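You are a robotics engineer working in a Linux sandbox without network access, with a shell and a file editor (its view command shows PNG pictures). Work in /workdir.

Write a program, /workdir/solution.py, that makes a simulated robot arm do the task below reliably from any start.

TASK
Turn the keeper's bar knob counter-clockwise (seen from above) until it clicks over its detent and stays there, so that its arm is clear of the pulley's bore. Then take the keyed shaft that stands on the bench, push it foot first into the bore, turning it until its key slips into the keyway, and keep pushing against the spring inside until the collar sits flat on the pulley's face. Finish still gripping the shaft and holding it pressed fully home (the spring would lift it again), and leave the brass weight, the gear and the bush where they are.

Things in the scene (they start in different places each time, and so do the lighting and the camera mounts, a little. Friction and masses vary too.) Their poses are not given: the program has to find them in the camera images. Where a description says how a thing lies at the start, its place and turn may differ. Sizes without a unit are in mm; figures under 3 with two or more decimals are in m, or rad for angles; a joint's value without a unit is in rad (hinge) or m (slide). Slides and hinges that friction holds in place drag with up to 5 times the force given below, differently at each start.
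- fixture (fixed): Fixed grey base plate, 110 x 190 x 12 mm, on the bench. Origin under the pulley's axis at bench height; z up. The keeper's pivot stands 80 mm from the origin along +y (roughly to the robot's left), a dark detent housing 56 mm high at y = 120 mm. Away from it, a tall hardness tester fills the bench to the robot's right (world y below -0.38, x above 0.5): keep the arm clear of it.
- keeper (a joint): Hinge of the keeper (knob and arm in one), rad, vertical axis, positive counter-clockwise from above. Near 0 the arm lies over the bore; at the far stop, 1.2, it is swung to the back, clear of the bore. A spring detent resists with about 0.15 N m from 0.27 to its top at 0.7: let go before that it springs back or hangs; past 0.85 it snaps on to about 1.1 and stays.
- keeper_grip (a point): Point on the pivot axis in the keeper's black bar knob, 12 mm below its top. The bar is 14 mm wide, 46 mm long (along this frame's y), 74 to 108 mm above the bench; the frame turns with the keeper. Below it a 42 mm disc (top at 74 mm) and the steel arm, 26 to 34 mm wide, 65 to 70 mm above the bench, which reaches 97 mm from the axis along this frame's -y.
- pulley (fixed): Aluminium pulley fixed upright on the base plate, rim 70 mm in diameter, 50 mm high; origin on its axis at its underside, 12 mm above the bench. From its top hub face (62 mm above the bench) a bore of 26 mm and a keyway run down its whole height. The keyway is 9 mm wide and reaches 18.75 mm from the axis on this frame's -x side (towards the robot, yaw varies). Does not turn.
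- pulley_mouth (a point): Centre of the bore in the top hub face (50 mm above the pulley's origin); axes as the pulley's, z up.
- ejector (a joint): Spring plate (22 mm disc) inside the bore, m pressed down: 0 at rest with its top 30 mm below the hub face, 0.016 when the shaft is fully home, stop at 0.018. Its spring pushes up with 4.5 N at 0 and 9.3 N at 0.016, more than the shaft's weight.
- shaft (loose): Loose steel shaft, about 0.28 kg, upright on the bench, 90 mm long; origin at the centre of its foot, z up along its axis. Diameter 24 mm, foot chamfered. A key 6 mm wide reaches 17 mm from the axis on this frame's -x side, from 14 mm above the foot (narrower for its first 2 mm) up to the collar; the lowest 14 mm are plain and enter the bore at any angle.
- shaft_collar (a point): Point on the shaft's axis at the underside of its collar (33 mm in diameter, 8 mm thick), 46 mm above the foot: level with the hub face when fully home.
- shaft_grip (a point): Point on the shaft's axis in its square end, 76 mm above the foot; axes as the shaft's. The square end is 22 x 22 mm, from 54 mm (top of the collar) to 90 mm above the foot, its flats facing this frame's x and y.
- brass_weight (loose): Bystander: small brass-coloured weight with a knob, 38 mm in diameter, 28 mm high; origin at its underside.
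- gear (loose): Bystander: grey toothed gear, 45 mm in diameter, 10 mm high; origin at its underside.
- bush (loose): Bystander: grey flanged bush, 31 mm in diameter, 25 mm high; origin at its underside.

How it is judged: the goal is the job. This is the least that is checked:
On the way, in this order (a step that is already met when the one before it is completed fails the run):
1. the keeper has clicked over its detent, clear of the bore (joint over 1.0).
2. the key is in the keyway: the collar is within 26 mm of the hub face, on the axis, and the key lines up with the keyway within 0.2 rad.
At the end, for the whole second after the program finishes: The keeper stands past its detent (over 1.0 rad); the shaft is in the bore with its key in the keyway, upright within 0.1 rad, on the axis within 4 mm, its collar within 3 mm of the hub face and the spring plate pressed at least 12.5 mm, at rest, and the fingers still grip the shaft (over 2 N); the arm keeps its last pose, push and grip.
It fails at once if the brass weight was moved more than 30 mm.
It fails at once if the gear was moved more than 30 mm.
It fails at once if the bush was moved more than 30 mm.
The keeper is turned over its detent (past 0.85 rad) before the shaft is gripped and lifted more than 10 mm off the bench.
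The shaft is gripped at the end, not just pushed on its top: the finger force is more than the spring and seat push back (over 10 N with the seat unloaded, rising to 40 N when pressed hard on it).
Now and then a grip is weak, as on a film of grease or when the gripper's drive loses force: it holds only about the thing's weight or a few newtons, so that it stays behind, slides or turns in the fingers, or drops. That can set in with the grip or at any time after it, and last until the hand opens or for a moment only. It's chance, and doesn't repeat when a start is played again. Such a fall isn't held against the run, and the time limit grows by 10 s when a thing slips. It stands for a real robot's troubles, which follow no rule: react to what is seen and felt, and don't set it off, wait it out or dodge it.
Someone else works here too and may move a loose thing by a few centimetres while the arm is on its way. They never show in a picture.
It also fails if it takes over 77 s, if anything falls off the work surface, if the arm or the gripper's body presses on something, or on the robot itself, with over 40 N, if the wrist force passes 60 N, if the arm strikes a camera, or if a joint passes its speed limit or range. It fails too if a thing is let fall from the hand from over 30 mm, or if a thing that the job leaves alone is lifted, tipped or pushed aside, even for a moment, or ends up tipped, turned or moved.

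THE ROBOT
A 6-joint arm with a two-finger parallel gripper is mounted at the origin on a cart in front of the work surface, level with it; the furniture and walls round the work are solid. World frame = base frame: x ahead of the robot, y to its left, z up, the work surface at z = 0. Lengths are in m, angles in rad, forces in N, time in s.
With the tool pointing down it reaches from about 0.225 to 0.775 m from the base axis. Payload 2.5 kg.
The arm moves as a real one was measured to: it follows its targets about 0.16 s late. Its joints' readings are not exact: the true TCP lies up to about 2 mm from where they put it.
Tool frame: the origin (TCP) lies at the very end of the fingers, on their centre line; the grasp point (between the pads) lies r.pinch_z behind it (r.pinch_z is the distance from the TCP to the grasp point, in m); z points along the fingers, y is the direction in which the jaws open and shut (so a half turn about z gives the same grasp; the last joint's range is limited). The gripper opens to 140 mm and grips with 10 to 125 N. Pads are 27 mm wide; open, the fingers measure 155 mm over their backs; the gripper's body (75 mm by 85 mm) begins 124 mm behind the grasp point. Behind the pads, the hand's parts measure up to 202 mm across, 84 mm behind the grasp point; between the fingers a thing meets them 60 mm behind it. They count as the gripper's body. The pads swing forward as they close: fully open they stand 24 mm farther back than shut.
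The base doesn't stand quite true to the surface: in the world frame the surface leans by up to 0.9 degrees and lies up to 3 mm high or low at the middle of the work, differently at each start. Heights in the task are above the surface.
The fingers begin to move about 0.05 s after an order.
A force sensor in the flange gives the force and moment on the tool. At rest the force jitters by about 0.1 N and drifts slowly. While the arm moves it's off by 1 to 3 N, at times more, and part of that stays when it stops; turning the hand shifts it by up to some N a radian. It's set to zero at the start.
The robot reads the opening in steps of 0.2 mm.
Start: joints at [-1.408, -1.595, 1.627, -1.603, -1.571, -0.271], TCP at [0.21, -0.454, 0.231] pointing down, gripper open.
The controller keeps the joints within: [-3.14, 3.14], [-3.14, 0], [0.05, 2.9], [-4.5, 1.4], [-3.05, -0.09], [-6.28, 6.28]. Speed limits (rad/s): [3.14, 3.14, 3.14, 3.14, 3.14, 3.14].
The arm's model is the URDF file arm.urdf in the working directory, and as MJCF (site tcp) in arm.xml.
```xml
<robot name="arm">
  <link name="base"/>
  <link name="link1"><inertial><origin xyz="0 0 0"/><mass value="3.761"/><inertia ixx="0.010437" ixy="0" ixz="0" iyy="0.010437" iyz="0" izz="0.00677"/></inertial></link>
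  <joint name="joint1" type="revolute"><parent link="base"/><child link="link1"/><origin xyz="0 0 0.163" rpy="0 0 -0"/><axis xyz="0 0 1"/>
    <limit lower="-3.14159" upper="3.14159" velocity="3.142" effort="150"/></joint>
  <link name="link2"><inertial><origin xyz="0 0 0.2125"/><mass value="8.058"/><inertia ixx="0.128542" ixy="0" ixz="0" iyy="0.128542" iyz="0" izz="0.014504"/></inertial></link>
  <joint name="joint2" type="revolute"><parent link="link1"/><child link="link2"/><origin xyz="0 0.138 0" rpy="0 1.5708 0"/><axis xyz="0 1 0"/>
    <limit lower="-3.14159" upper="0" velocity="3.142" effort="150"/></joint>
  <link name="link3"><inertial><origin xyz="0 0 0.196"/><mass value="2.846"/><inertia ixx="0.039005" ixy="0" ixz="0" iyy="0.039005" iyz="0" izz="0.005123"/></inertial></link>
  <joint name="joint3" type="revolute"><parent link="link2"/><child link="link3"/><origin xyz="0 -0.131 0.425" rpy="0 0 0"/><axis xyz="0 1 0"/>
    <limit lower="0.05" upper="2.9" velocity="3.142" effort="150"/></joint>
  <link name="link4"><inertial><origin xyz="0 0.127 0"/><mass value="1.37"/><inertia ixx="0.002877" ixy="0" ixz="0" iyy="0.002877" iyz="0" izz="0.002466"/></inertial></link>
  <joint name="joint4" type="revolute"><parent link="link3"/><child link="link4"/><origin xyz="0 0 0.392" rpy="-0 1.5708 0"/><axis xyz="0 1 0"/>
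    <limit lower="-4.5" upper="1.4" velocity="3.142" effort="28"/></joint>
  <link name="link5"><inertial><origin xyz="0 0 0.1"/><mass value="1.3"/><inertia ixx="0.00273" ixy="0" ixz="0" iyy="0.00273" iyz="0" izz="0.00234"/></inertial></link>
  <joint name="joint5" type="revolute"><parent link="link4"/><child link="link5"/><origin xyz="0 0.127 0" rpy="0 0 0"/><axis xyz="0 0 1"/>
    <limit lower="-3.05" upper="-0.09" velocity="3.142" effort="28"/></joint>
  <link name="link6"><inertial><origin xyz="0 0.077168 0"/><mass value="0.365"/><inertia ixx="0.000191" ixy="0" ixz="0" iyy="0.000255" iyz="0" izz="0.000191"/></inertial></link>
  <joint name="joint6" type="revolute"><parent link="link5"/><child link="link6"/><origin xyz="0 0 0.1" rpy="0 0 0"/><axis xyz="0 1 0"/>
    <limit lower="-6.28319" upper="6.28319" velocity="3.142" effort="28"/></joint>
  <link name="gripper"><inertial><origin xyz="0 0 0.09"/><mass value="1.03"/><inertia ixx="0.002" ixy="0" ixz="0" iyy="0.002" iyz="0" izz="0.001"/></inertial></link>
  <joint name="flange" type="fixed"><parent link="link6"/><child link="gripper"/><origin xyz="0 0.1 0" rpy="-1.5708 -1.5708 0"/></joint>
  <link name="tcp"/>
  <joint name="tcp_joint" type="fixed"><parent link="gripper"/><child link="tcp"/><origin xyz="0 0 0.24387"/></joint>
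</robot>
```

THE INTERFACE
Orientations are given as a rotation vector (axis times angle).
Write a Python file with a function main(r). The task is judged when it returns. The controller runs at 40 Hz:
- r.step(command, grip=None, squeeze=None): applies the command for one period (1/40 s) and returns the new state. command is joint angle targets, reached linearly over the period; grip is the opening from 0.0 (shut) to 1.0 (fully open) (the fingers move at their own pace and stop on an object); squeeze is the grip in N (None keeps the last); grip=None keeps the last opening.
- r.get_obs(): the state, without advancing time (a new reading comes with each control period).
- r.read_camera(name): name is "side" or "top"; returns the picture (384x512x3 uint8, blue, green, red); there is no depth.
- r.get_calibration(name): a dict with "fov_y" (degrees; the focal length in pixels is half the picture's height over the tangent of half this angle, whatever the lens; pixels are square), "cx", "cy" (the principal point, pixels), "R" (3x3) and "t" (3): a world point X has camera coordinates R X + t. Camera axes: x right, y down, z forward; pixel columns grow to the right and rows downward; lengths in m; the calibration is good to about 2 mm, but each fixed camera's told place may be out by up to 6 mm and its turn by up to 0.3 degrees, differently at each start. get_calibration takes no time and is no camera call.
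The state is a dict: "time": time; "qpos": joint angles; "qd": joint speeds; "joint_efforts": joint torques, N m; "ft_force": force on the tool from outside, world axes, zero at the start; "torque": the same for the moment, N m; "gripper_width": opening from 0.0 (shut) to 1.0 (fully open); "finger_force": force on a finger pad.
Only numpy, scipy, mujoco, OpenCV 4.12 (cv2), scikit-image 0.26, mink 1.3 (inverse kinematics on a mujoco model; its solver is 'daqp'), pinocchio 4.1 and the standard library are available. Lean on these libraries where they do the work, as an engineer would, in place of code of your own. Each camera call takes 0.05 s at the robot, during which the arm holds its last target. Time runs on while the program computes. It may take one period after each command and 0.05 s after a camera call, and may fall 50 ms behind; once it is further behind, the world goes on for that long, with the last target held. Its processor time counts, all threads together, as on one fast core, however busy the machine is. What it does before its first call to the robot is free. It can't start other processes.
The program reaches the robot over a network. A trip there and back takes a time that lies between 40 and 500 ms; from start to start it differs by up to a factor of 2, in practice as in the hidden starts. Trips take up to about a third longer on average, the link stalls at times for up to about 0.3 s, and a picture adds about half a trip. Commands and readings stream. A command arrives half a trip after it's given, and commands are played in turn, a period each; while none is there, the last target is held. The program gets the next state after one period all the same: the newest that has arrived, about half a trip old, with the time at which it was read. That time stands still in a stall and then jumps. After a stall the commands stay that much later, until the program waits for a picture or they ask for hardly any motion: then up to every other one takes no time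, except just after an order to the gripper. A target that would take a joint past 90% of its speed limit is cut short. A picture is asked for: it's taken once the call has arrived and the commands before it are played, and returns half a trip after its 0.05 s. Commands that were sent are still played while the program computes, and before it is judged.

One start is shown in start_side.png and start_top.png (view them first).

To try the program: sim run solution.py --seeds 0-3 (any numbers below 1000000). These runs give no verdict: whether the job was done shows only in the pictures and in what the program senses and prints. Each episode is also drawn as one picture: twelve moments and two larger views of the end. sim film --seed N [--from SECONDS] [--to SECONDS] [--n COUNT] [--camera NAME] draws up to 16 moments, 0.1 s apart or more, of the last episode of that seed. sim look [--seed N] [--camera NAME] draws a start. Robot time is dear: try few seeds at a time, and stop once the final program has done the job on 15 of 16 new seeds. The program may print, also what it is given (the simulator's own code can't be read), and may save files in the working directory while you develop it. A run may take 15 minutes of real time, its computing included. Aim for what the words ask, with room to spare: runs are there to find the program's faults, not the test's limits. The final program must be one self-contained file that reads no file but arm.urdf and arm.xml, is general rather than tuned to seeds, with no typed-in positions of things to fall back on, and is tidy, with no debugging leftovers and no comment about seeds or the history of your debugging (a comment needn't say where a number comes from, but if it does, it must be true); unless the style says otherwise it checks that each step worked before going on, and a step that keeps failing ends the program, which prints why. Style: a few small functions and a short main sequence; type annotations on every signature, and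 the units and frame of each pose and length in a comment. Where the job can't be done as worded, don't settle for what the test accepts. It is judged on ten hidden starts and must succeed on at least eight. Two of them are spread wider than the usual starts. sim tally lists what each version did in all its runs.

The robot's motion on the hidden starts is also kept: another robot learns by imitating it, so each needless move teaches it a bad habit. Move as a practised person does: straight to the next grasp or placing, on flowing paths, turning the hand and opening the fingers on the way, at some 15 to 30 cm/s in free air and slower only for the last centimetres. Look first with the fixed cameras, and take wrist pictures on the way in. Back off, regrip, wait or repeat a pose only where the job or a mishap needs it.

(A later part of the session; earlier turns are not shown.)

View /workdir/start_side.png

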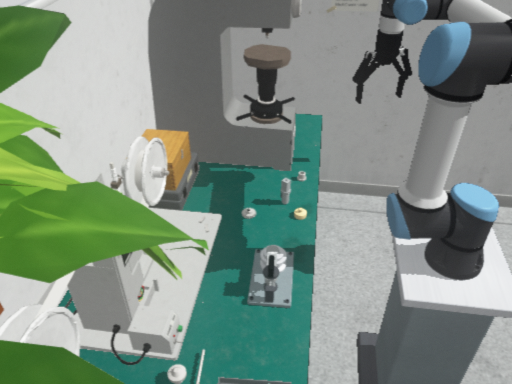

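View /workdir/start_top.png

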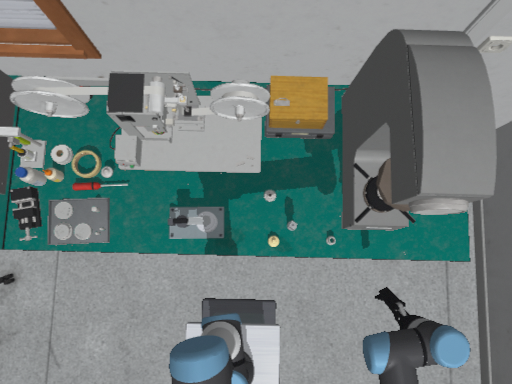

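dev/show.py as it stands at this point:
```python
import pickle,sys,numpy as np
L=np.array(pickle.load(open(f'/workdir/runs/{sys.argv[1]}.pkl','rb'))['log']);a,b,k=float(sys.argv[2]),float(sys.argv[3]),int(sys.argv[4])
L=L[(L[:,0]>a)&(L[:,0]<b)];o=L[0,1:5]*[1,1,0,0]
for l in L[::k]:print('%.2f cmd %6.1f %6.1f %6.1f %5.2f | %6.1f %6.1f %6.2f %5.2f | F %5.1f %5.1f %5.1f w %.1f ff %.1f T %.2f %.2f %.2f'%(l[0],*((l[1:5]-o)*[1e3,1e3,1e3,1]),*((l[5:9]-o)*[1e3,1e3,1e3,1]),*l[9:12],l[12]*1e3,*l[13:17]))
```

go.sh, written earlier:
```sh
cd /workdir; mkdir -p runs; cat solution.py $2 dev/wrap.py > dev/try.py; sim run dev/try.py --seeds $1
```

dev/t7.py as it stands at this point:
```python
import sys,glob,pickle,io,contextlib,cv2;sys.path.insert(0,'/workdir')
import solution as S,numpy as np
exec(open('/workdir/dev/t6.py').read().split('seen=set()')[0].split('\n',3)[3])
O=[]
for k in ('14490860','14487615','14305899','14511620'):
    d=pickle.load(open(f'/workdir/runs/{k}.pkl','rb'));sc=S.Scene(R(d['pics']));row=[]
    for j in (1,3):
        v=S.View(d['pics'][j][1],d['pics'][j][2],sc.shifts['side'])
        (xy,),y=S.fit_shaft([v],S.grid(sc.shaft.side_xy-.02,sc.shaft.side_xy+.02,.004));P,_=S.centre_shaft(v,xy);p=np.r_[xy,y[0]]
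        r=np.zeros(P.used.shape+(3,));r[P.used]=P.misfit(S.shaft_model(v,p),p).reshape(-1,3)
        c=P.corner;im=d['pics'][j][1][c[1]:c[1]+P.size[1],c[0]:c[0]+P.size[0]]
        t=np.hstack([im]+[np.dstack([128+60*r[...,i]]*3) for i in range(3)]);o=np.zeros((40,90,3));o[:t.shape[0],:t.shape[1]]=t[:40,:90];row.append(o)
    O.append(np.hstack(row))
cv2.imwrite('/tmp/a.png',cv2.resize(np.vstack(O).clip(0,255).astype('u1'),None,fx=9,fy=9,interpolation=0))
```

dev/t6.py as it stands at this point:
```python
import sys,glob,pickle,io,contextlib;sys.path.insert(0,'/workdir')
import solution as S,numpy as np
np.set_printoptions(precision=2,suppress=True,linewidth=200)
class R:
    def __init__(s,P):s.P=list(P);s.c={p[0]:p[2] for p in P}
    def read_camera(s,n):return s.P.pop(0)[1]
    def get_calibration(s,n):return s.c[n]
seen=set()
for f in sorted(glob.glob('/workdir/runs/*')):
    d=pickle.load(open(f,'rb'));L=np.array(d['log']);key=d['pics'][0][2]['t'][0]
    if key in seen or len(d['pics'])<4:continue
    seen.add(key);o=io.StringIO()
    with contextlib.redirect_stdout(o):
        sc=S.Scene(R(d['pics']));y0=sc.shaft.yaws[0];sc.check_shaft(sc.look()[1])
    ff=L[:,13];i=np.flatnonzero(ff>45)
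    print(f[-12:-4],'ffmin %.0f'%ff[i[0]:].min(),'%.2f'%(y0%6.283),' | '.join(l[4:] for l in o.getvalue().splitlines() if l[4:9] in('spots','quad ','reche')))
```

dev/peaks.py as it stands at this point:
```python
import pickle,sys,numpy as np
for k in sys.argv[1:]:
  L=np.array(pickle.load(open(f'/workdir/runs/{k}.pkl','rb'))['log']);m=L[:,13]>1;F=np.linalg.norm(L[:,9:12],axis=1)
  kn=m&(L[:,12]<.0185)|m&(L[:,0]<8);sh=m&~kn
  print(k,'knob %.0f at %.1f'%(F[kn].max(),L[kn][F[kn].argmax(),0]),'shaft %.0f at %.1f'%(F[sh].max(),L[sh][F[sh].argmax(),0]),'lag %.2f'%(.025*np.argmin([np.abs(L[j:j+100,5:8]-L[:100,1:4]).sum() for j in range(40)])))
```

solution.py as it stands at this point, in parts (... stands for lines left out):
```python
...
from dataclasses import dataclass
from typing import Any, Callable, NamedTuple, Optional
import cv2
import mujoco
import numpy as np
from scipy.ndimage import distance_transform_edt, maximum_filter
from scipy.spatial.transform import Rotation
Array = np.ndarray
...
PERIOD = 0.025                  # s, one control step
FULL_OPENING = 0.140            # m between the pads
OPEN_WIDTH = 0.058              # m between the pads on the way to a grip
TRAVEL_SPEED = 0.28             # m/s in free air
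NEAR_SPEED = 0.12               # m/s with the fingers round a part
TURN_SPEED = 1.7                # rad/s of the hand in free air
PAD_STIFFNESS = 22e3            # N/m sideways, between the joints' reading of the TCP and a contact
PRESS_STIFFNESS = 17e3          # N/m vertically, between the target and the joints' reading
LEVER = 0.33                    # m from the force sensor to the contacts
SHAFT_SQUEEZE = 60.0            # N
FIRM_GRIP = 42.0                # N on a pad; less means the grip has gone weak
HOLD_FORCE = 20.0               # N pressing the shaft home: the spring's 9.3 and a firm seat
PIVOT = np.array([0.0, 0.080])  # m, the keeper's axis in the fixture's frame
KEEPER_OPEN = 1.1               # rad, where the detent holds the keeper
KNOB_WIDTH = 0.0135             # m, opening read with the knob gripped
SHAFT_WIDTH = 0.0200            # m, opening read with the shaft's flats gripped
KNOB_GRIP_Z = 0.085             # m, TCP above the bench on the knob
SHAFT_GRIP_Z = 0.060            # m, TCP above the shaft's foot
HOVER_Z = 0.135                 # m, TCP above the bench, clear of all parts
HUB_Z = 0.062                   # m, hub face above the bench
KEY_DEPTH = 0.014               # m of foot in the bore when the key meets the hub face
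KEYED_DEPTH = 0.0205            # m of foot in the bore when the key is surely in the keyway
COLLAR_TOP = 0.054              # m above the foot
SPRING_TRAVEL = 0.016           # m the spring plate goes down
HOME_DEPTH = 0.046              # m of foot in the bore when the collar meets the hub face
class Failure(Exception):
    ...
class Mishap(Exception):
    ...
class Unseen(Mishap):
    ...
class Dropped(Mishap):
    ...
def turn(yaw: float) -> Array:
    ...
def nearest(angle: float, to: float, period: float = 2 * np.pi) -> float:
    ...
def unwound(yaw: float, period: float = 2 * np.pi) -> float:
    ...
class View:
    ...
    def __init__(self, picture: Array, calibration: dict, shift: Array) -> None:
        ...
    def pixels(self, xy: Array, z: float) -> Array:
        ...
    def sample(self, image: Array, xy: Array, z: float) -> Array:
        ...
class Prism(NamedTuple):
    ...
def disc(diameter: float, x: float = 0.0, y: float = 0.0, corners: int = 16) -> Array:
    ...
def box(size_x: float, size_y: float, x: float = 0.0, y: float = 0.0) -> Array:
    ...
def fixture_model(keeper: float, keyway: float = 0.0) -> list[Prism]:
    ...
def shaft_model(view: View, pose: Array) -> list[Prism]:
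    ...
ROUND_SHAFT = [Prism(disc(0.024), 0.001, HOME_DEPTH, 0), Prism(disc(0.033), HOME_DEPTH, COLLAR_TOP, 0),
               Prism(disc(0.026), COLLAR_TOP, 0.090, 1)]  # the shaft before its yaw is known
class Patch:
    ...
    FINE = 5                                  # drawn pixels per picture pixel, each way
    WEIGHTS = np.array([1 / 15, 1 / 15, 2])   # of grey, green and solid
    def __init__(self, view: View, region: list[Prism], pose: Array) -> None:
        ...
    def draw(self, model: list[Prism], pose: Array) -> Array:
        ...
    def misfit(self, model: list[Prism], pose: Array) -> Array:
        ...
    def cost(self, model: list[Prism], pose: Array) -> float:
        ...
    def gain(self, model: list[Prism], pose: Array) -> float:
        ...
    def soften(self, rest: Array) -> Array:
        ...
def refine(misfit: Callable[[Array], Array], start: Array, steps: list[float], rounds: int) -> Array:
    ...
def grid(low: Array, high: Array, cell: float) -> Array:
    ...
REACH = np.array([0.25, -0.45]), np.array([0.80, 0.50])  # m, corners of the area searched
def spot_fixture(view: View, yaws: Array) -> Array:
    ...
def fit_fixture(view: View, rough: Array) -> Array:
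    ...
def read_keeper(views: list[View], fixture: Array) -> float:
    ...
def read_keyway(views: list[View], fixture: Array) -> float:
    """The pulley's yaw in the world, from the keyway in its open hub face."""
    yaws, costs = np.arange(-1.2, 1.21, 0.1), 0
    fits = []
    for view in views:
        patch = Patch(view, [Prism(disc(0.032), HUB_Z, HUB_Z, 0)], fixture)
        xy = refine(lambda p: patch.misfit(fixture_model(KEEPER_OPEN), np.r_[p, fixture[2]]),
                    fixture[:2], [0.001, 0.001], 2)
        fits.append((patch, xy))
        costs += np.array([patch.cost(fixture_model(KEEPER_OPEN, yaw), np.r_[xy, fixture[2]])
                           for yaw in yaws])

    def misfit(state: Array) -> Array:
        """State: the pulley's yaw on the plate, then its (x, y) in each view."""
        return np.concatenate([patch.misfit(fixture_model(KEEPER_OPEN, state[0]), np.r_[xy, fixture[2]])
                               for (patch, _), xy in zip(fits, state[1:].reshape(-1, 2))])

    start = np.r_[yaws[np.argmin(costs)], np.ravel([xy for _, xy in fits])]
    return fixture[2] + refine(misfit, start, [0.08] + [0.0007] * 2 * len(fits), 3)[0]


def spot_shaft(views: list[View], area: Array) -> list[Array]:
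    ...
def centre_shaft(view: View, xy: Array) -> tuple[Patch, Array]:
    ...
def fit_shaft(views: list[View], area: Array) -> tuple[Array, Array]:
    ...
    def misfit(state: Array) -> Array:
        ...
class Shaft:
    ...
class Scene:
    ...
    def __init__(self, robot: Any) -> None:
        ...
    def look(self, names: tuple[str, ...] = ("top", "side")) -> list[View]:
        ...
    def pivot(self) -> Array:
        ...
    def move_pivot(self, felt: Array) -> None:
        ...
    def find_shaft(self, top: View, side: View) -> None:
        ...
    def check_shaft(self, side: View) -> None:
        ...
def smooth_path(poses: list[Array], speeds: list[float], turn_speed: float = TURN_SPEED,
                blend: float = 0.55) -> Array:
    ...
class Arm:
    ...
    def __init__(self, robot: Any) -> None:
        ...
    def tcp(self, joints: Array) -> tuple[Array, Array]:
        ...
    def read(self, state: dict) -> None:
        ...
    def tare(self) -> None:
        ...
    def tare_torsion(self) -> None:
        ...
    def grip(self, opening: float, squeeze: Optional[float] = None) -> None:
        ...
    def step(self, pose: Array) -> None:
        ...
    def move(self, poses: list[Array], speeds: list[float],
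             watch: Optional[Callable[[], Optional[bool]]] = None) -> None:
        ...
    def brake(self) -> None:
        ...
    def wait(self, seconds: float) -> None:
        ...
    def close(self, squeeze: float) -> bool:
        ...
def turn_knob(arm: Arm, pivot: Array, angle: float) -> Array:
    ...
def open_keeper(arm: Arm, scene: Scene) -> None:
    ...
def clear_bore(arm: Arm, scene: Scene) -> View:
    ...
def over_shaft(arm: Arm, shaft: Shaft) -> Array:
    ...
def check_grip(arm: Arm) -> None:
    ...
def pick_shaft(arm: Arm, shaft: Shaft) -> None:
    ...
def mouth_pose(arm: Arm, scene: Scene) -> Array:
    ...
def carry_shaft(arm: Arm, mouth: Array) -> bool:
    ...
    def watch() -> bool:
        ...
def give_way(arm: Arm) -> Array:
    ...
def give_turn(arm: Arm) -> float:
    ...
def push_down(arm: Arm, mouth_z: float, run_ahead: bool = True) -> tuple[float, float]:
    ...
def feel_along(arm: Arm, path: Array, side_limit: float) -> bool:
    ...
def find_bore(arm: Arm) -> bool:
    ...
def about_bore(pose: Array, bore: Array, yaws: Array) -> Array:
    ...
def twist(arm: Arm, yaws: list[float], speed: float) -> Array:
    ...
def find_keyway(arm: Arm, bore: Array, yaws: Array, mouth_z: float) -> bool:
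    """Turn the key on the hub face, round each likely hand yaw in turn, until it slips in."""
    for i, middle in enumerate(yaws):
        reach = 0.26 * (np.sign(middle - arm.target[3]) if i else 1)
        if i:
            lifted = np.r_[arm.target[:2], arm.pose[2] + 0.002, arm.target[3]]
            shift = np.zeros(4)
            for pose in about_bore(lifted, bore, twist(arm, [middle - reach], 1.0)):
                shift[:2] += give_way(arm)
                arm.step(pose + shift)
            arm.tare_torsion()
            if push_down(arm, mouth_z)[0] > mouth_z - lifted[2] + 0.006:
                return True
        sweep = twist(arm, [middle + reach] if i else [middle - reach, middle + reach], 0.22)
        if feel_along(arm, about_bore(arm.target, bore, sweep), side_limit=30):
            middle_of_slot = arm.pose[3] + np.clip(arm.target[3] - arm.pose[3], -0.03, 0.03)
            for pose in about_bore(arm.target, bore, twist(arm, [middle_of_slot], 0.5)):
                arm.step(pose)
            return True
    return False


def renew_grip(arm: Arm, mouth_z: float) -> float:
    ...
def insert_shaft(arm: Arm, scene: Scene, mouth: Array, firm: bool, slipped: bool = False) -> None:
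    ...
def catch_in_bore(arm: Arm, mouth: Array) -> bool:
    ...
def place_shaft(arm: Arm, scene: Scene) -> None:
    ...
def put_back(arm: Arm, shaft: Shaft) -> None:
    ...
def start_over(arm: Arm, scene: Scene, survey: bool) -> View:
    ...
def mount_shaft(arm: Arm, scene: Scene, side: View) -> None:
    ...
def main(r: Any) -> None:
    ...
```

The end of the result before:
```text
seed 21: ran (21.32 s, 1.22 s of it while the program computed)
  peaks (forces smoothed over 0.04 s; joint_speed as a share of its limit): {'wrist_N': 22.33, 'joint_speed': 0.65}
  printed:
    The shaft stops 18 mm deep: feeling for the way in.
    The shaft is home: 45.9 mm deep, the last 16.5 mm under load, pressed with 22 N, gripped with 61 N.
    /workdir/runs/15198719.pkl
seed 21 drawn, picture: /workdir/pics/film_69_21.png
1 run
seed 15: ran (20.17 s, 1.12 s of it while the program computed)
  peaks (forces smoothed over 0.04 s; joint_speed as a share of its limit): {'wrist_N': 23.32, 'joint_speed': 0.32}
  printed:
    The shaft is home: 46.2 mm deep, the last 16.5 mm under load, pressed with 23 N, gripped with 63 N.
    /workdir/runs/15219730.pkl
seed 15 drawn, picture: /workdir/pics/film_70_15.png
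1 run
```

```bash
cd /workdir; python dev/show.py 15198719 13.5 21 7; echo; python dev/show.py 15219730 15 21 6; python - <<'E'
import sys,pickle,cv2,numpy as np
import solution as S
exec(open('/workdir/dev/t6.py').read().split('seen=set()')[0].split('\n',3)[3])
O=[]
for k in('15198719','15219730'):
    d=pickle.load(open(f'runs/{k}.pkl','rb'));sc=S.Scene(R(d['pics']));V=sc.look();print([S.read_keyway(v,sc.fixture) for v in (V[:1],V[1:],V)])
    g=S.grid([-.035,-.035],[.035,.035],.07/400);O.append(np.hstack([v.sample(d['pics'][2+i][1],sc.fixture[:2]-g,.062) for i,v in enumerate(V)]))
cv2.imwrite('/tmp/a.png',np.vstack(O))
E
```

View /tmp/a.png

```text
13.51 cmd    0.0    0.0  119.7 -1.91 |   -0.2    0.1 121.07 -1.91 | F  -0.0  -0.1  -0.1 w 19.8 ff 58.7 T 0.01 0.01 -0.03
13.67 cmd    0.0    0.0  118.5 -1.91 |   -0.2    0.1 119.96 -1.91 | F  -0.1  -0.1   0.4 w 19.8 ff 58.7 T 0.00 0.03 -0.06
13.85 cmd    0.0    0.0  115.6 -1.91 |   -0.2    0.1 118.63 -1.91 | F   0.0  -0.0   0.2 w 19.8 ff 58.7 T 0.02 -0.00 -0.05
14.03 cmd    0.0    0.0  113.5 -1.91 |    0.0   -0.3 116.73 -1.91 | F  -0.1  -2.1   2.7 w 19.8 ff 58.8 T -0.75 -0.08 -0.05
14.21 cmd    0.0   -0.5  111.2 -1.91 |   -0.2   -0.5 113.85 -1.91 | F   0.1  -3.6   1.2 w 19.8 ff 58.9 T -1.16 -0.03 -0.05
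14.38 cmd    0.0   -0.7  109.4 -1.91 |   -0.1   -0.7 112.00 -1.91 | F  -0.1  -2.7   0.8 w 19.8 ff 58.9 T -0.81 0.03 -0.02
14.55 cmd    0.0   -0.8  108.4 -1.91 |   -0.2   -0.8 109.70 -1.91 | F  -0.1  -1.8   0.6 w 19.8 ff 58.8 T -0.51 0.02 -0.02
14.72 cmd    0.0   -0.8  107.2 -1.91 |   -0.2   -0.9 108.65 -1.91 | F  -0.1  -1.3   0.3 w 19.8 ff 58.7 T -0.39 0.04 -0.04
14.90 cmd    0.0   -0.8  105.9 -1.91 |   -0.2   -0.9 107.38 -1.91 | F  -0.2  -1.3   1.4 w 19.8 ff 58.8 T -0.37 0.11 -0.04
15.07 cmd    0.0   -0.8  104.9 -1.91 |   -0.0   -0.9 106.49 -1.91 | F  -0.3  -1.0   3.0 w 19.8 ff 58.9 T -0.32 -0.22 -0.05
15.25 cmd    0.0   -0.8  103.8 -1.91 |    0.1   -0.9 105.36 -1.91 | F   0.5  -0.8   4.5 w 19.8 ff 59.2 T -0.19 -0.03 -0.11
15.43 cmd    0.0   -0.8  103.5 -1.92 |    0.3   -0.9 104.88 -1.91 | F  -3.1   0.2  13.9 w 19.8 ff 59.9 T 0.14 1.17 -0.14
15.60 cmd    0.0   -0.8  103.5 -1.92 |    0.4   -1.0 104.58 -1.91 | F  -4.8   0.5  18.1 w 19.8 ff 60.1 T 0.21 1.59 -0.10
15.78 cmd    0.0   -0.8  103.4 -1.92 |    0.4   -1.0 104.53 -1.92 | F  -4.7   0.4  18.2 w 19.8 ff 60.1 T 0.16 1.56 -0.08
15.95 cmd    0.0   -0.8  103.3 -1.92 |    0.4   -1.0 104.48 -1.92 | F  -4.9   0.4  18.8 w 19.8 ff 60.1 T 0.15 1.62 -0.10
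16.13 cmd    0.0   -0.8  103.3 -1.92 |    0.4   -1.0 104.43 -1.92 | F  -5.1   0.4  19.4 w 19.8 ff 60.2 T 0.18 1.70 -0.09
16.31 cmd   -0.0   -0.8  103.8 -1.93 |    0.4   -1.0 104.42 -1.92 | F  -5.1   0.4  19.2 w 19.8 ff 60.2 T 0.16 1.68 -0.10
16.48 cmd   -0.0   -0.8  103.9 -1.97 |    0.4   -1.0 104.53 -1.93 | F  -3.5  -0.2  15.4 w 19.8 ff 59.9 T -0.09 1.11 -0.05
16.66 cmd   -0.1   -0.8  104.0 -2.00 |    0.3   -1.1 104.59 -1.95 | F  -2.3  -1.4  12.8 w 19.8 ff 59.8 T -0.47 0.69 -0.00
16.82 cmd   -0.1   -0.8  104.0 -2.04 |    0.3   -1.1 104.54 -1.99 | F  -1.1  -1.6  10.3 w 19.8 ff 59.6 T -0.51 0.32 -0.05
17.01 cmd   -0.1   -0.7  103.7 -2.08 |   -0.1   -0.9 103.95 -2.03 | F   0.1  -1.2   2.2 w 19.8 ff 58.9 T -0.41 -0.02 -0.11
17.18 cmd   -0.1   -0.7  103.7 -2.07 |   -0.3   -0.9 103.66 -2.07 | F  -0.1  -1.7   1.1 w 19.8 ff 58.8 T -0.54 0.05 -0.04
17.36 cmd   -0.1   -0.7  103.3 -2.06 |   -0.3   -0.9 103.53 -2.07 | F  -0.1  -1.8   0.5 w 19.8 ff 58.8 T -0.56 0.01 -0.05
17.52 cmd   -0.1   -0.7  101.6 -2.06 |   -0.2   -0.9 103.34 -2.06 | F  -0.0  -1.7   0.8 w 19.8 ff 58.8 T -0.51 0.02 -0.05
17.71 cmd   -0.1   -0.7  100.5 -2.06 |   -0.2   -0.9 101.87 -2.06 | F   0.2  -1.7   0.9 w 19.8 ff 58.8 T -0.54 -0.07 -0.07
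17.87 cmd   -0.1   -0.7   99.4 -2.06 |   -0.2   -0.9 100.87 -2.06 | F   0.2  -1.7   1.1 w 19.8 ff 58.8 T -0.55 -0.05 -0.07
18.06 cmd   -0.1   -0.7   94.1 -2.06 |   -0.2   -1.0  99.46 -2.06 | F   0.0  -1.7   1.8 w 19.8 ff 58.9 T -0.51 0.01 -0.08
18.23 cmd   -0.1   -0.7   88.9 -2.06 |   -0.2   -1.0  95.79 -2.06 | F  -0.1  -1.7   2.1 w 19.8 ff 58.9 T -0.52 0.02 -0.12
18.41 cmd   -0.1   -0.7   83.6 -2.07 |   -0.1   -1.0  90.63 -2.06 | F  -1.2  -1.3   5.8 w 19.8 ff 59.3 T -0.38 0.60 -0.13
18.57 cmd   -0.2   -0.8   78.4 -2.07 |   -0.0   -1.0  85.86 -2.06 | F  -2.4  -1.4   8.5 w 19.8 ff 59.5 T -0.43 0.82 -0.11
18.76 cmd   -0.3   -0.9   75.9 -2.08 |   -0.1   -1.1  80.47 -2.07 | F  -2.9  -1.6   9.7 w 19.8 ff 59.6 T -0.50 0.95 -0.09
18.93 cmd   -0.4   -0.9   75.6 -2.08 |   -0.1   -1.2  77.18 -2.08 | F  -2.7  -1.3  10.5 w 19.8 ff 59.6 T -0.40 0.90 -0.10
19.11 cmd   -0.4   -0.9   75.1 -2.08 |   -0.2   -1.2  76.27 -2.08 | F  -2.8  -1.1  11.2 w 19.8 ff 59.7 T -0.32 0.92 -0.10
19.28 cmd   -0.4   -0.9   74.1 -2.08 |   -0.2   -1.2  75.68 -2.08 | F  -2.8  -0.9  11.4 w 19.8 ff 59.8 T -0.26 0.97 -0.09
19.46 cmd   -0.4   -0.9   74.4 -2.08 |   -0.1   -1.2  75.50 -2.08 | F  -6.3   0.3  20.0 w 19.8 ff 60.7 T 0.17 2.25 -0.09
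19.62 cmd   -0.4   -0.9   74.3 -2.08 |   -0.1   -1.2  75.51 -2.08 | F  -6.9   0.4  21.3 w 19.8 ff 60.6 T 0.17 2.29 -0.08
19.80 cmd   -0.4   -0.9   74.3 -2.08 |   -0.1   -1.2  75.50 -2.08 | F  -7.1   0.5  22.0 w 19.8 ff 60.7 T 0.19 2.35 -0.08

15.03 cmd    0.0    0.0  110.9 -1.87 |   -0.2    0.1 115.99 -1.87 | F  -0.0  -0.1   0.2 w 19.5 ff 60.2 T 0.01 0.02 0.03
15.19 cmd    0.0    0.0  110.1 -1.87 |   -0.2    0.1 113.18 -1.87 | F  -0.0  -0.0  -0.1 w 19.5 ff 60.2 T 0.03 0.01 -0.01
15.34 cmd    0.0    0.0  109.7 -1.87 |   -0.2    0.1 110.89 -1.87 | F  -0.1  -0.1   0.2 w 19.5 ff 60.2 T 0.01 0.03 0.02
15.47 cmd    0.0    0.0  108.5 -1.87 |   -0.2    0.1 110.07 -1.87 | F  -0.0  -0.1   0.6 w 19.5 ff 60.2 T 0.00 0.02 0.02
15.64 cmd    0.0    0.0  107.7 -1.87 |   -0.2    0.1 109.20 -1.87 | F  -0.0  -0.1   0.4 w 19.5 ff 60.2 T 0.02 0.01 0.03
15.78 cmd    0.0    0.0  106.8 -1.87 |   -0.2    0.1 108.36 -1.87 | F  -0.0  -0.0  -0.1 w 19.5 ff 60.2 T 0.01 0.02 0.02
15.94 cmd    0.0    0.0  105.9 -1.87 |   -0.2    0.1 107.43 -1.87 | F  -0.0  -0.1   0.3 w 19.5 ff 60.2 T 0.02 0.03 0.02
16.09 cmd    0.0    0.0  105.1 -1.87 |   -0.1    0.0 106.71 -1.87 | F  -0.7   0.1   3.7 w 19.5 ff 60.6 T 0.10 0.29 0.02
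16.24 cmd    0.0    0.0  104.3 -1.87 |   -0.1    0.2 105.72 -1.87 | F   0.7   1.4   0.5 w 19.5 ff 60.3 T 0.53 -0.28 0.01
16.39 cmd    0.0    0.0  103.4 -1.87 |   -0.0    0.3 104.93 -1.87 | F   1.0   1.6   0.5 w 19.5 ff 60.3 T 0.57 -0.33 -0.01
16.54 cmd    0.0    0.0  102.6 -1.87 |   -0.0    0.3 104.08 -1.87 | F   1.1   1.8   0.5 w 19.5 ff 60.3 T 0.63 -0.36 -0.03
16.69 cmd    0.0    0.0  101.7 -1.87 |   -0.0    0.3 103.23 -1.87 | F   1.2   1.9   1.0 w 19.5 ff 60.3 T 0.65 -0.39 -0.02
16.84 cmd    0.0    0.0  100.2 -1.87 |    0.0    0.3 102.38 -1.87 | F   1.3   1.9   1.1 w 19.5 ff 60.3 T 0.69 -0.42 -0.01
16.99 cmd    0.0    0.0   95.7 -1.87 |    0.0    0.3 101.52 -1.87 | F   1.3   2.1   1.1 w 19.5 ff 60.3 T 0.72 -0.41 -0.04
17.13 cmd    0.0    0.1   91.2 -1.87 |    0.0    0.3  99.52 -1.87 | F   1.2   2.3   0.9 w 19.5 ff 60.3 T 0.79 -0.39 -0.01
17.29 cmd    0.2    0.3   86.7 -1.87 |    0.1    0.4  95.27 -1.87 | F   1.5   2.6   0.6 w 19.5 ff 60.3 T 0.91 -0.49 -0.01
17.43 cmd    0.2    0.5   82.2 -1.87 |    0.2    0.4  91.28 -1.87 | F   0.1   2.6   5.1 w 19.5 ff 60.8 T 0.86 0.03 -0.02
17.59 cmd    0.2    0.5   78.4 -1.87 |    0.4    0.5  86.63 -1.87 | F  -0.5   2.1   6.5 w 19.5 ff 60.9 T 0.69 0.20 -0.00
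17.74 cmd    0.2    0.5   77.6 -1.87 |    0.4    0.6  82.22 -1.87 | F  -1.0   1.8   7.7 w 19.5 ff 61.0 T 0.64 0.35 0.01
17.89 cmd    0.2    0.5   77.5 -1.87 |    0.4    0.6  79.06 -1.87 | F  -1.2   1.9   8.7 w 19.5 ff 61.1 T 0.66 0.42 0.01
18.04 cmd    0.2    0.5   76.5 -1.87 |    0.5    0.6  78.08 -1.87 | F  -1.4   2.0   9.6 w 19.5 ff 61.1 T 0.69 0.48 0.01
18.19 cmd    0.2    0.5   75.9 -1.87 |    0.5    0.6  77.60 -1.87 | F  -1.3   1.9   9.8 w 19.5 ff 61.1 T 0.64 0.43 0.00
18.34 cmd    0.2    0.5   76.1 -1.87 |    0.8    0.5  77.31 -1.87 | F  -3.1   2.2  18.9 w 19.5 ff 62.3 T 0.78 1.13 0.01
18.49 cmd    0.2    0.5   76.1 -1.87 |    1.0    0.4  77.24 -1.87 | F  -5.6   2.7  25.0 w 19.5 ff 62.8 T 0.93 1.88 0.00
18.64 cmd    0.2    0.5   76.1 -1.87 |    1.0    0.4  77.26 -1.87 | F  -4.9   2.5  23.7 w 19.5 ff 62.7 T 0.85 1.59 0.00
[np.float64(-0.5749276732981246), np.float64(-0.045396865616559784), np.float64(-0.33801163787018396)]
[np.float64(-0.3611954213052643), np.float64(-0.23043289444459844), np.float64(-0.2951293796685833)]
```

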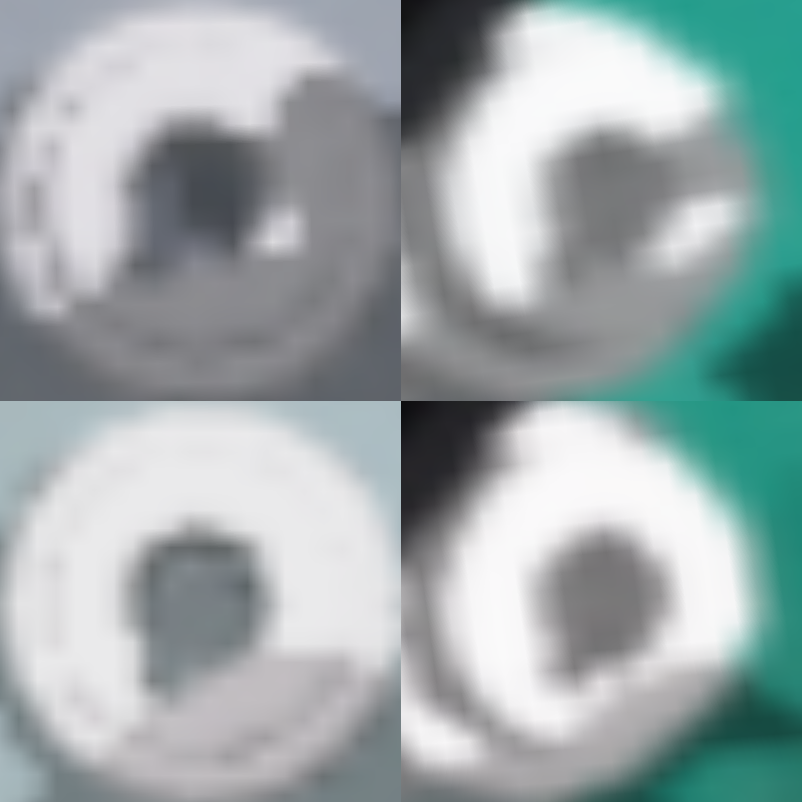

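```bash
cd /workdir; export OMP_NUM_THREADS=1 OPENBLAS_NUM_THREADS=1; cp solution.py dev/old.py; python - <<'E'
s=open('solution.py').read()
def rep(a,b):
    global s
    assert s.count(a)==1,a
    s=s.replace(a,b)
rep('''        xy = refine(lambda p: patch.misfit(fixture_model(KEEPER_OPEN)''','''        ring = fixture[:2] + disc(0.044, corners=32)[None]
        for channel, image in enumerate((view.grey, view.green)):  # level out shadows on the hub
            level = np.percentile(view.sample(image, ring, HUB_Z), 20)
            patch.seen[:, channel] = np.minimum(patch.seen[:, channel], level)
        xy = refine(lambda p: patch.misfit(fixture_model(KEEPER_OPEN)''')
rep('''    for i, middle in enumerate(yaws):
        reach = 0.26 * (np.sign(middle - arm.target[3]) if i else 1)
        if i:
''','''    sweeps = [(yaws[0], 0.26), (yaws[1], 0.26), (yaws[0], 0.7), (yaws[2], 0.26), (yaws[3], 0.26)]
    for i, (middle, reach) in enumerate(sweeps):
        if i:
            reach *= np.sign(middle - arm.target[3])
''')
open('solution.py','w').write(s)
E
cat > dev/t9.py <<'E'
import sys,glob,pickle,cv2;sys.path.insert(0,'/workdir')
import solution as S,old,numpy as np
exec(open('/workdir/dev/t6.py').read().split('seen=set()')[0].split('\n',3)[3])
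seen=set();O=[]
for f in sorted(glob.glob('/workdir/runs/*'))[::-1]:
    d=pickle.load(open(f,'rb'));key=d['pics'][0][2]['t'][0]
    if key in seen:continue
    seen.add(key);sc=S.Scene(R(d['pics']));V=sc.look()
    if S.read_keeper(V,sc.fixture)<1:continue
    a,b=[np.array([M.read_keyway(v,sc.fixture) for v in (V[:1],V[1:],V)]) for M in (old,S)];print(len(O),a,b)
    g=S.grid([-.03,-.03],[.03,.03],.06/160);im=np.vstack([v.sample(d['pics'][2+i][1],sc.fixture[:2]-g,.062) for i,v in enumerate(V)])
    for y in(80,241):cv2.line(im,(int(80+55*np.sin(b[2])),int(y+55*np.cos(b[2]))),(int(80+80*np.sin(b[2])),int(y+80*np.cos(b[2]))),(0,0,255))
    O.append(im)
O+=[O[0]*0]*(-len(O)%11)
cv2.imwrite('/tmp/a.png',np.vstack([np.hstack(O[i:i+11]) for i in range(0,len(O),11)]))
E
cd dev; python t9.py
```

View /tmp/a.png

```text
0 [-0.36119542 -0.23043289 -0.29512938] [-0.42253449 -0.24341502 -0.39666916]
1 [-0.57492767 -0.04539687 -0.33801164] [-0.68290371 -0.28606498 -0.58178785]
2 [0.4392474  1.36128325 0.43034091] [0.43500569 1.16381104 0.43501963]
3 [-0.17653327 -0.11921218 -0.14336656] [-0.16504634 -0.13028696 -0.15353365]
4 [0.03312389 0.13435421 0.0458274 ] [-0.01482492  0.07492166  0.04402597]
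5 [0.2314887  0.31453721 0.27131182] [0.23652137 0.32032822 0.28084779]
6 [0.40156332 0.47029453 0.43753745] [0.42031338 0.45377551 0.43577854]
7 [0.11588136 0.24456848 0.15609702] [0.1206981  0.25790444 0.15108077]
8 [-0.69491857 -0.36531904 -0.69008476] [-0.71238467 -0.07089684 -0.71976315]
9 [-0.66966157 -0.63778048 -0.66648079] [-0.67290983 -0.6256658  -0.65234058]
10 [-0.61800581 -0.51199408 -0.61885732] [-0.62854509 -0.50713154 -0.61611419]
11 [0.07062873 0.007661   0.06249322] [ 0.08369753 -0.00177329  0.05171167]
12 [-0.28085528 -0.15771351 -0.22044506] [-0.2774332  -0.18980354 -0.22415082]
13 [0.57531851 0.74553828 0.64253098] [0.5924627  0.7426532  0.62428488]
14 [0.10024909 0.22862787 0.13921028] [0.10245198 0.22997089 0.13999782]
15 [-0.57451652 -0.44392749 -0.57801601] [-0.58571581 -0.54846779 -0.58922045]
16 [-0.59758464 -0.51515675 -0.57386267] [-0.57769352 -0.5154229  -0.5655224 ]
17 [-0.25428709 -0.23723331 -0.25207759] [-0.24936934 -0.24924074 -0.24058851]
18 [-0.72262407 -0.52714986 -0.67569507] [-0.71539902 -0.51310022 -0.70472085]
19 [0.16470773 0.17156347 0.17157001] [0.16647469 0.19427693 0.17108675]
20 [-0.07201102  0.01428761 -0.04356113] [-0.05530472  0.03937824 -0.04797388]
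```

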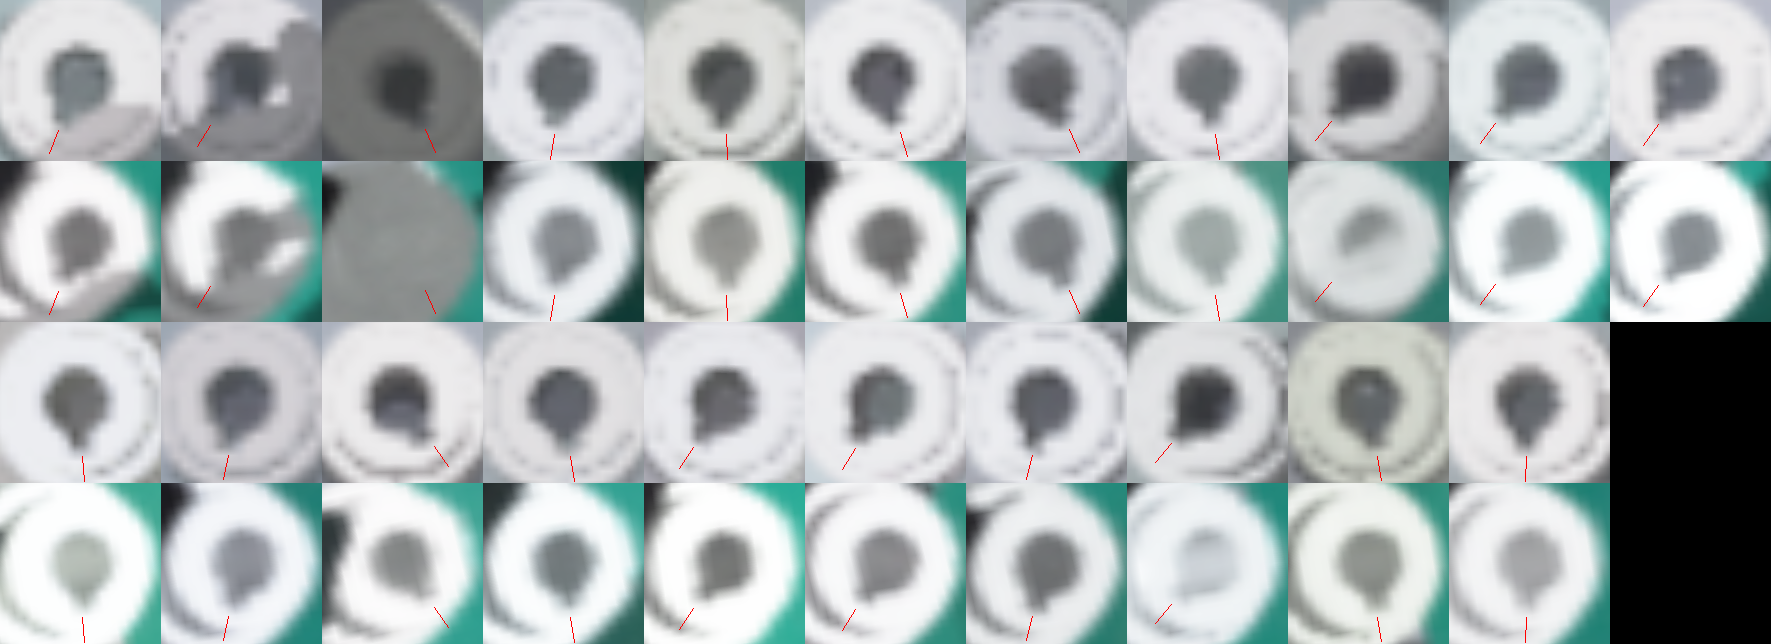

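```bash
cd /workdir; grep -c DBG solution.py; sim run solution.py --seeds 200-207 | grep -v printed
```

```text
0
seed 200: ran (22.41 s, 1.22 s of it while the program computed)
  peaks (forces smoothed over 0.04 s; joint_speed as a share of its limit): {'wrist_N': 21.03, 'joint_speed': 0.64}
    The shaft is home: 48.0 mm deep, the last 16.6 mm under load, pressed with 20 N, gripped with 61 N.
seed 201: ran (20.48 s, 0.99 s of it while the program computed)
  peaks (forces smoothed over 0.04 s; joint_speed as a share of its limit): {'wrist_N': 25.33, 'joint_speed': 0.28}
    The shaft is home: 46.5 mm deep, the last 15.8 mm under load, pressed with 24 N, gripped with 63 N.
seed 202: ran (20.71 s, 1.1 s of it while the program computed)
  peaks (forces smoothed over 0.04 s; joint_speed as a share of its limit): {'wrist_N': 21.51, 'joint_speed': 0.28}
    The shaft is home: 46.5 mm deep, the last 16.3 mm under load, pressed with 22 N, gripped with 63 N.
seed 203: ran (21.47 s, 1.12 s of it while the program computed)
  peaks (forces smoothed over 0.04 s; joint_speed as a share of its limit): {'wrist_N': 22.25, 'joint_speed': 0.64}; upsets: ['shaft was moved 23 mm at 9.1 s']
    The shaft is home: 46.4 mm deep, the last 16.1 mm under load, pressed with 19 N, gripped with 61 N.
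seed 204: ran (22.68 s, 1.31 s of it while the program computed)
  peaks (forces smoothed over 0.04 s; joint_speed as a share of its limit): {'wrist_N': 17.9, 'joint_speed': 0.28}
    The shaft is home: 45.3 mm deep, the last 16.2 mm under load, pressed with 18 N, gripped with 61 N.
seed 205: ran (15.81 s, 1.07 s of it while the program computed)
  peaks (forces smoothed over 0.04 s; joint_speed as a share of its limit): {'wrist_N': 12.63, 'joint_speed': 0.45}; upsets: ['shaft was moved 21 mm at 2.5 s']
    Mishap: the fingers did not close on the shaft's flats.
    Stopped: a part lies outside the picture.
seed 206: ran (19.42 s, 1.25 s of it while the program computed)
  peaks (forces smoothed over 0.04 s; joint_speed as a share of its limit): {'wrist_N': 26.7, 'joint_speed': 0.33}; upsets: ['shaft was moved 22 mm at 8.4 s']
    The shaft is home: 45.5 mm deep, the last 16.2 mm under load, pressed with 28 N, gripped with 63 N.
seed 207: ran (20.85 s, 1.12 s of it while the program computed)
  peaks (forces smoothed over 0.04 s; joint_speed as a share of its limit): {'wrist_N': 21.76, 'joint_speed': 0.63}; upsets: ['shaft was moved 16 mm at 2.9 s']
    The shaft is home: 46.6 mm deep, the last 16.9 mm under load, pressed with 19 N, gripped with 62 N.
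seed 200 drawn, picture: /workdir/pics/film_78_200.png
seed 201 drawn, picture: /workdir/pics/film_78_201.png
seed 202 drawn, picture: /workdir/pics/film_78_202.png
seed 203 drawn, picture: /workdir/pics/film_78_203.png
seed 204 drawn, picture: /workdir/pics/film_78_204.png
seed 205 drawn, picture: /workdir/pics/film_78_205.png
seed 206 drawn, picture: /workdir/pics/film_78_206.png
seed 207 drawn, picture: /workdir/pics/film_78_207.png
8 run
```

View /workdir/pics/film_78_205.png

```bash
cd /workdir; bash dev/go.sh 205-205; python - <<'E'
import pickle,cv2,numpy as np,glob,os
f=max(glob.glob('runs/*'),key=os.path.getmtime)
P=[p for p in pickle.load(open(f,'rb'))['pics'] if p[0]=='side']
cv2.imwrite('/tmp/a.png',np.hstack([cv2.resize(p[1][105:235,225:335],None,fx=5,fy=5,interpolation=cv2.INTER_CUBIC) for p in P]))
E
```

View /tmp/a.png

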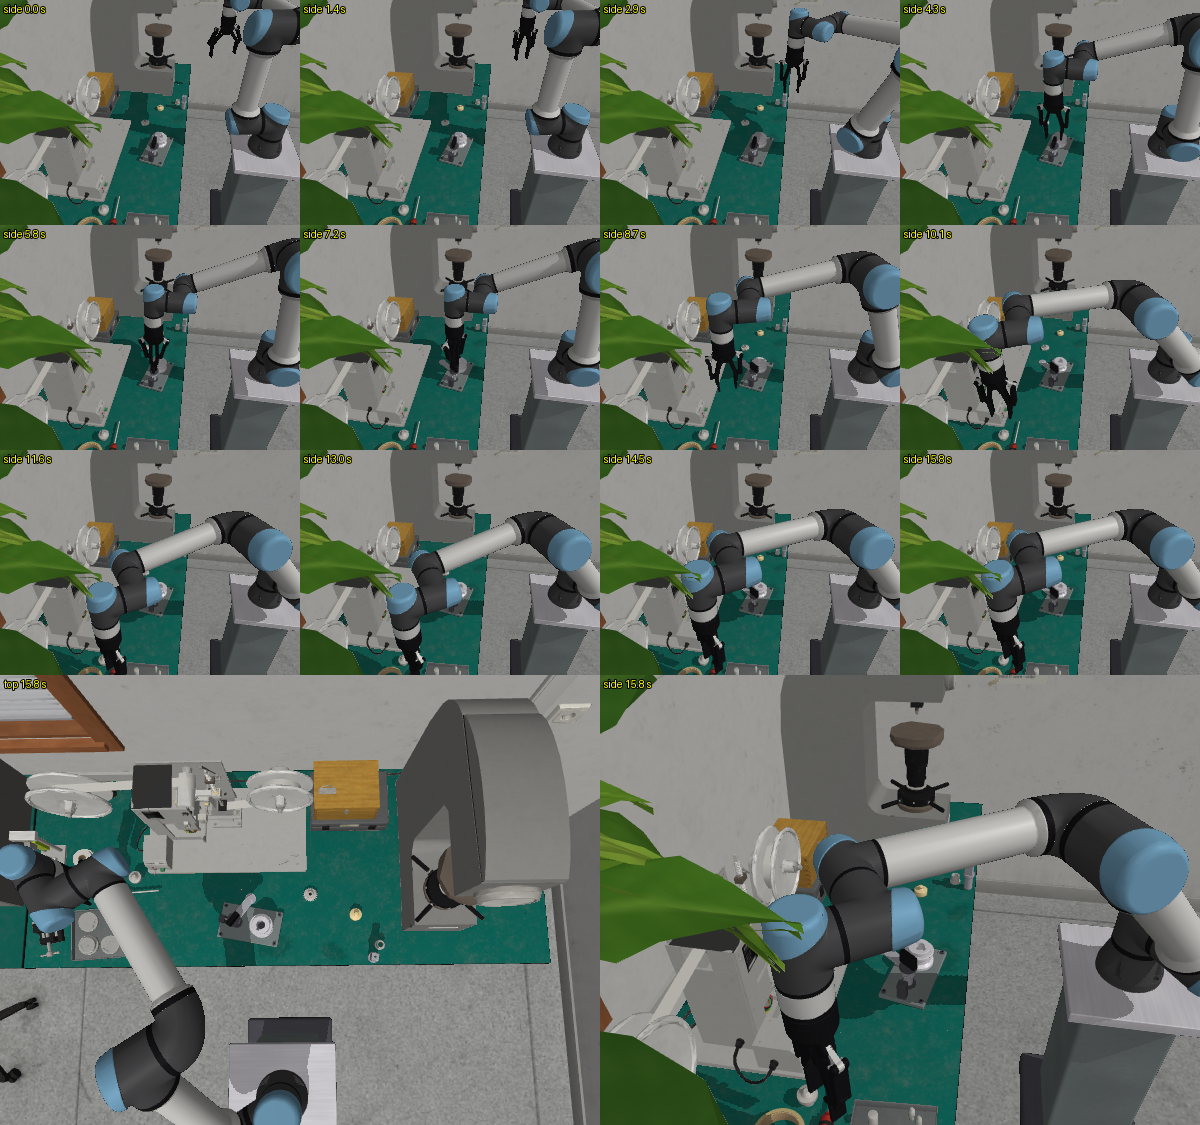

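```text
seed 205: ran (15.92 s, 1.17 s of it while the program computed)
  peaks (forces smoothed over 0.04 s; joint_speed as a share of its limit): {'wrist_N': 12.62, 'joint_speed': 0.44}; upsets: ['shaft was moved 21 mm at 2.6 s']
  printed:
    Mishap: the fingers did not close on the shaft's flats.
    Stopped: a part lies outside the picture.
    /workdir/runs/15389669.pkl
seed 205 drawn, picture: /workdir/pics/film_79_205.png
1 run
```

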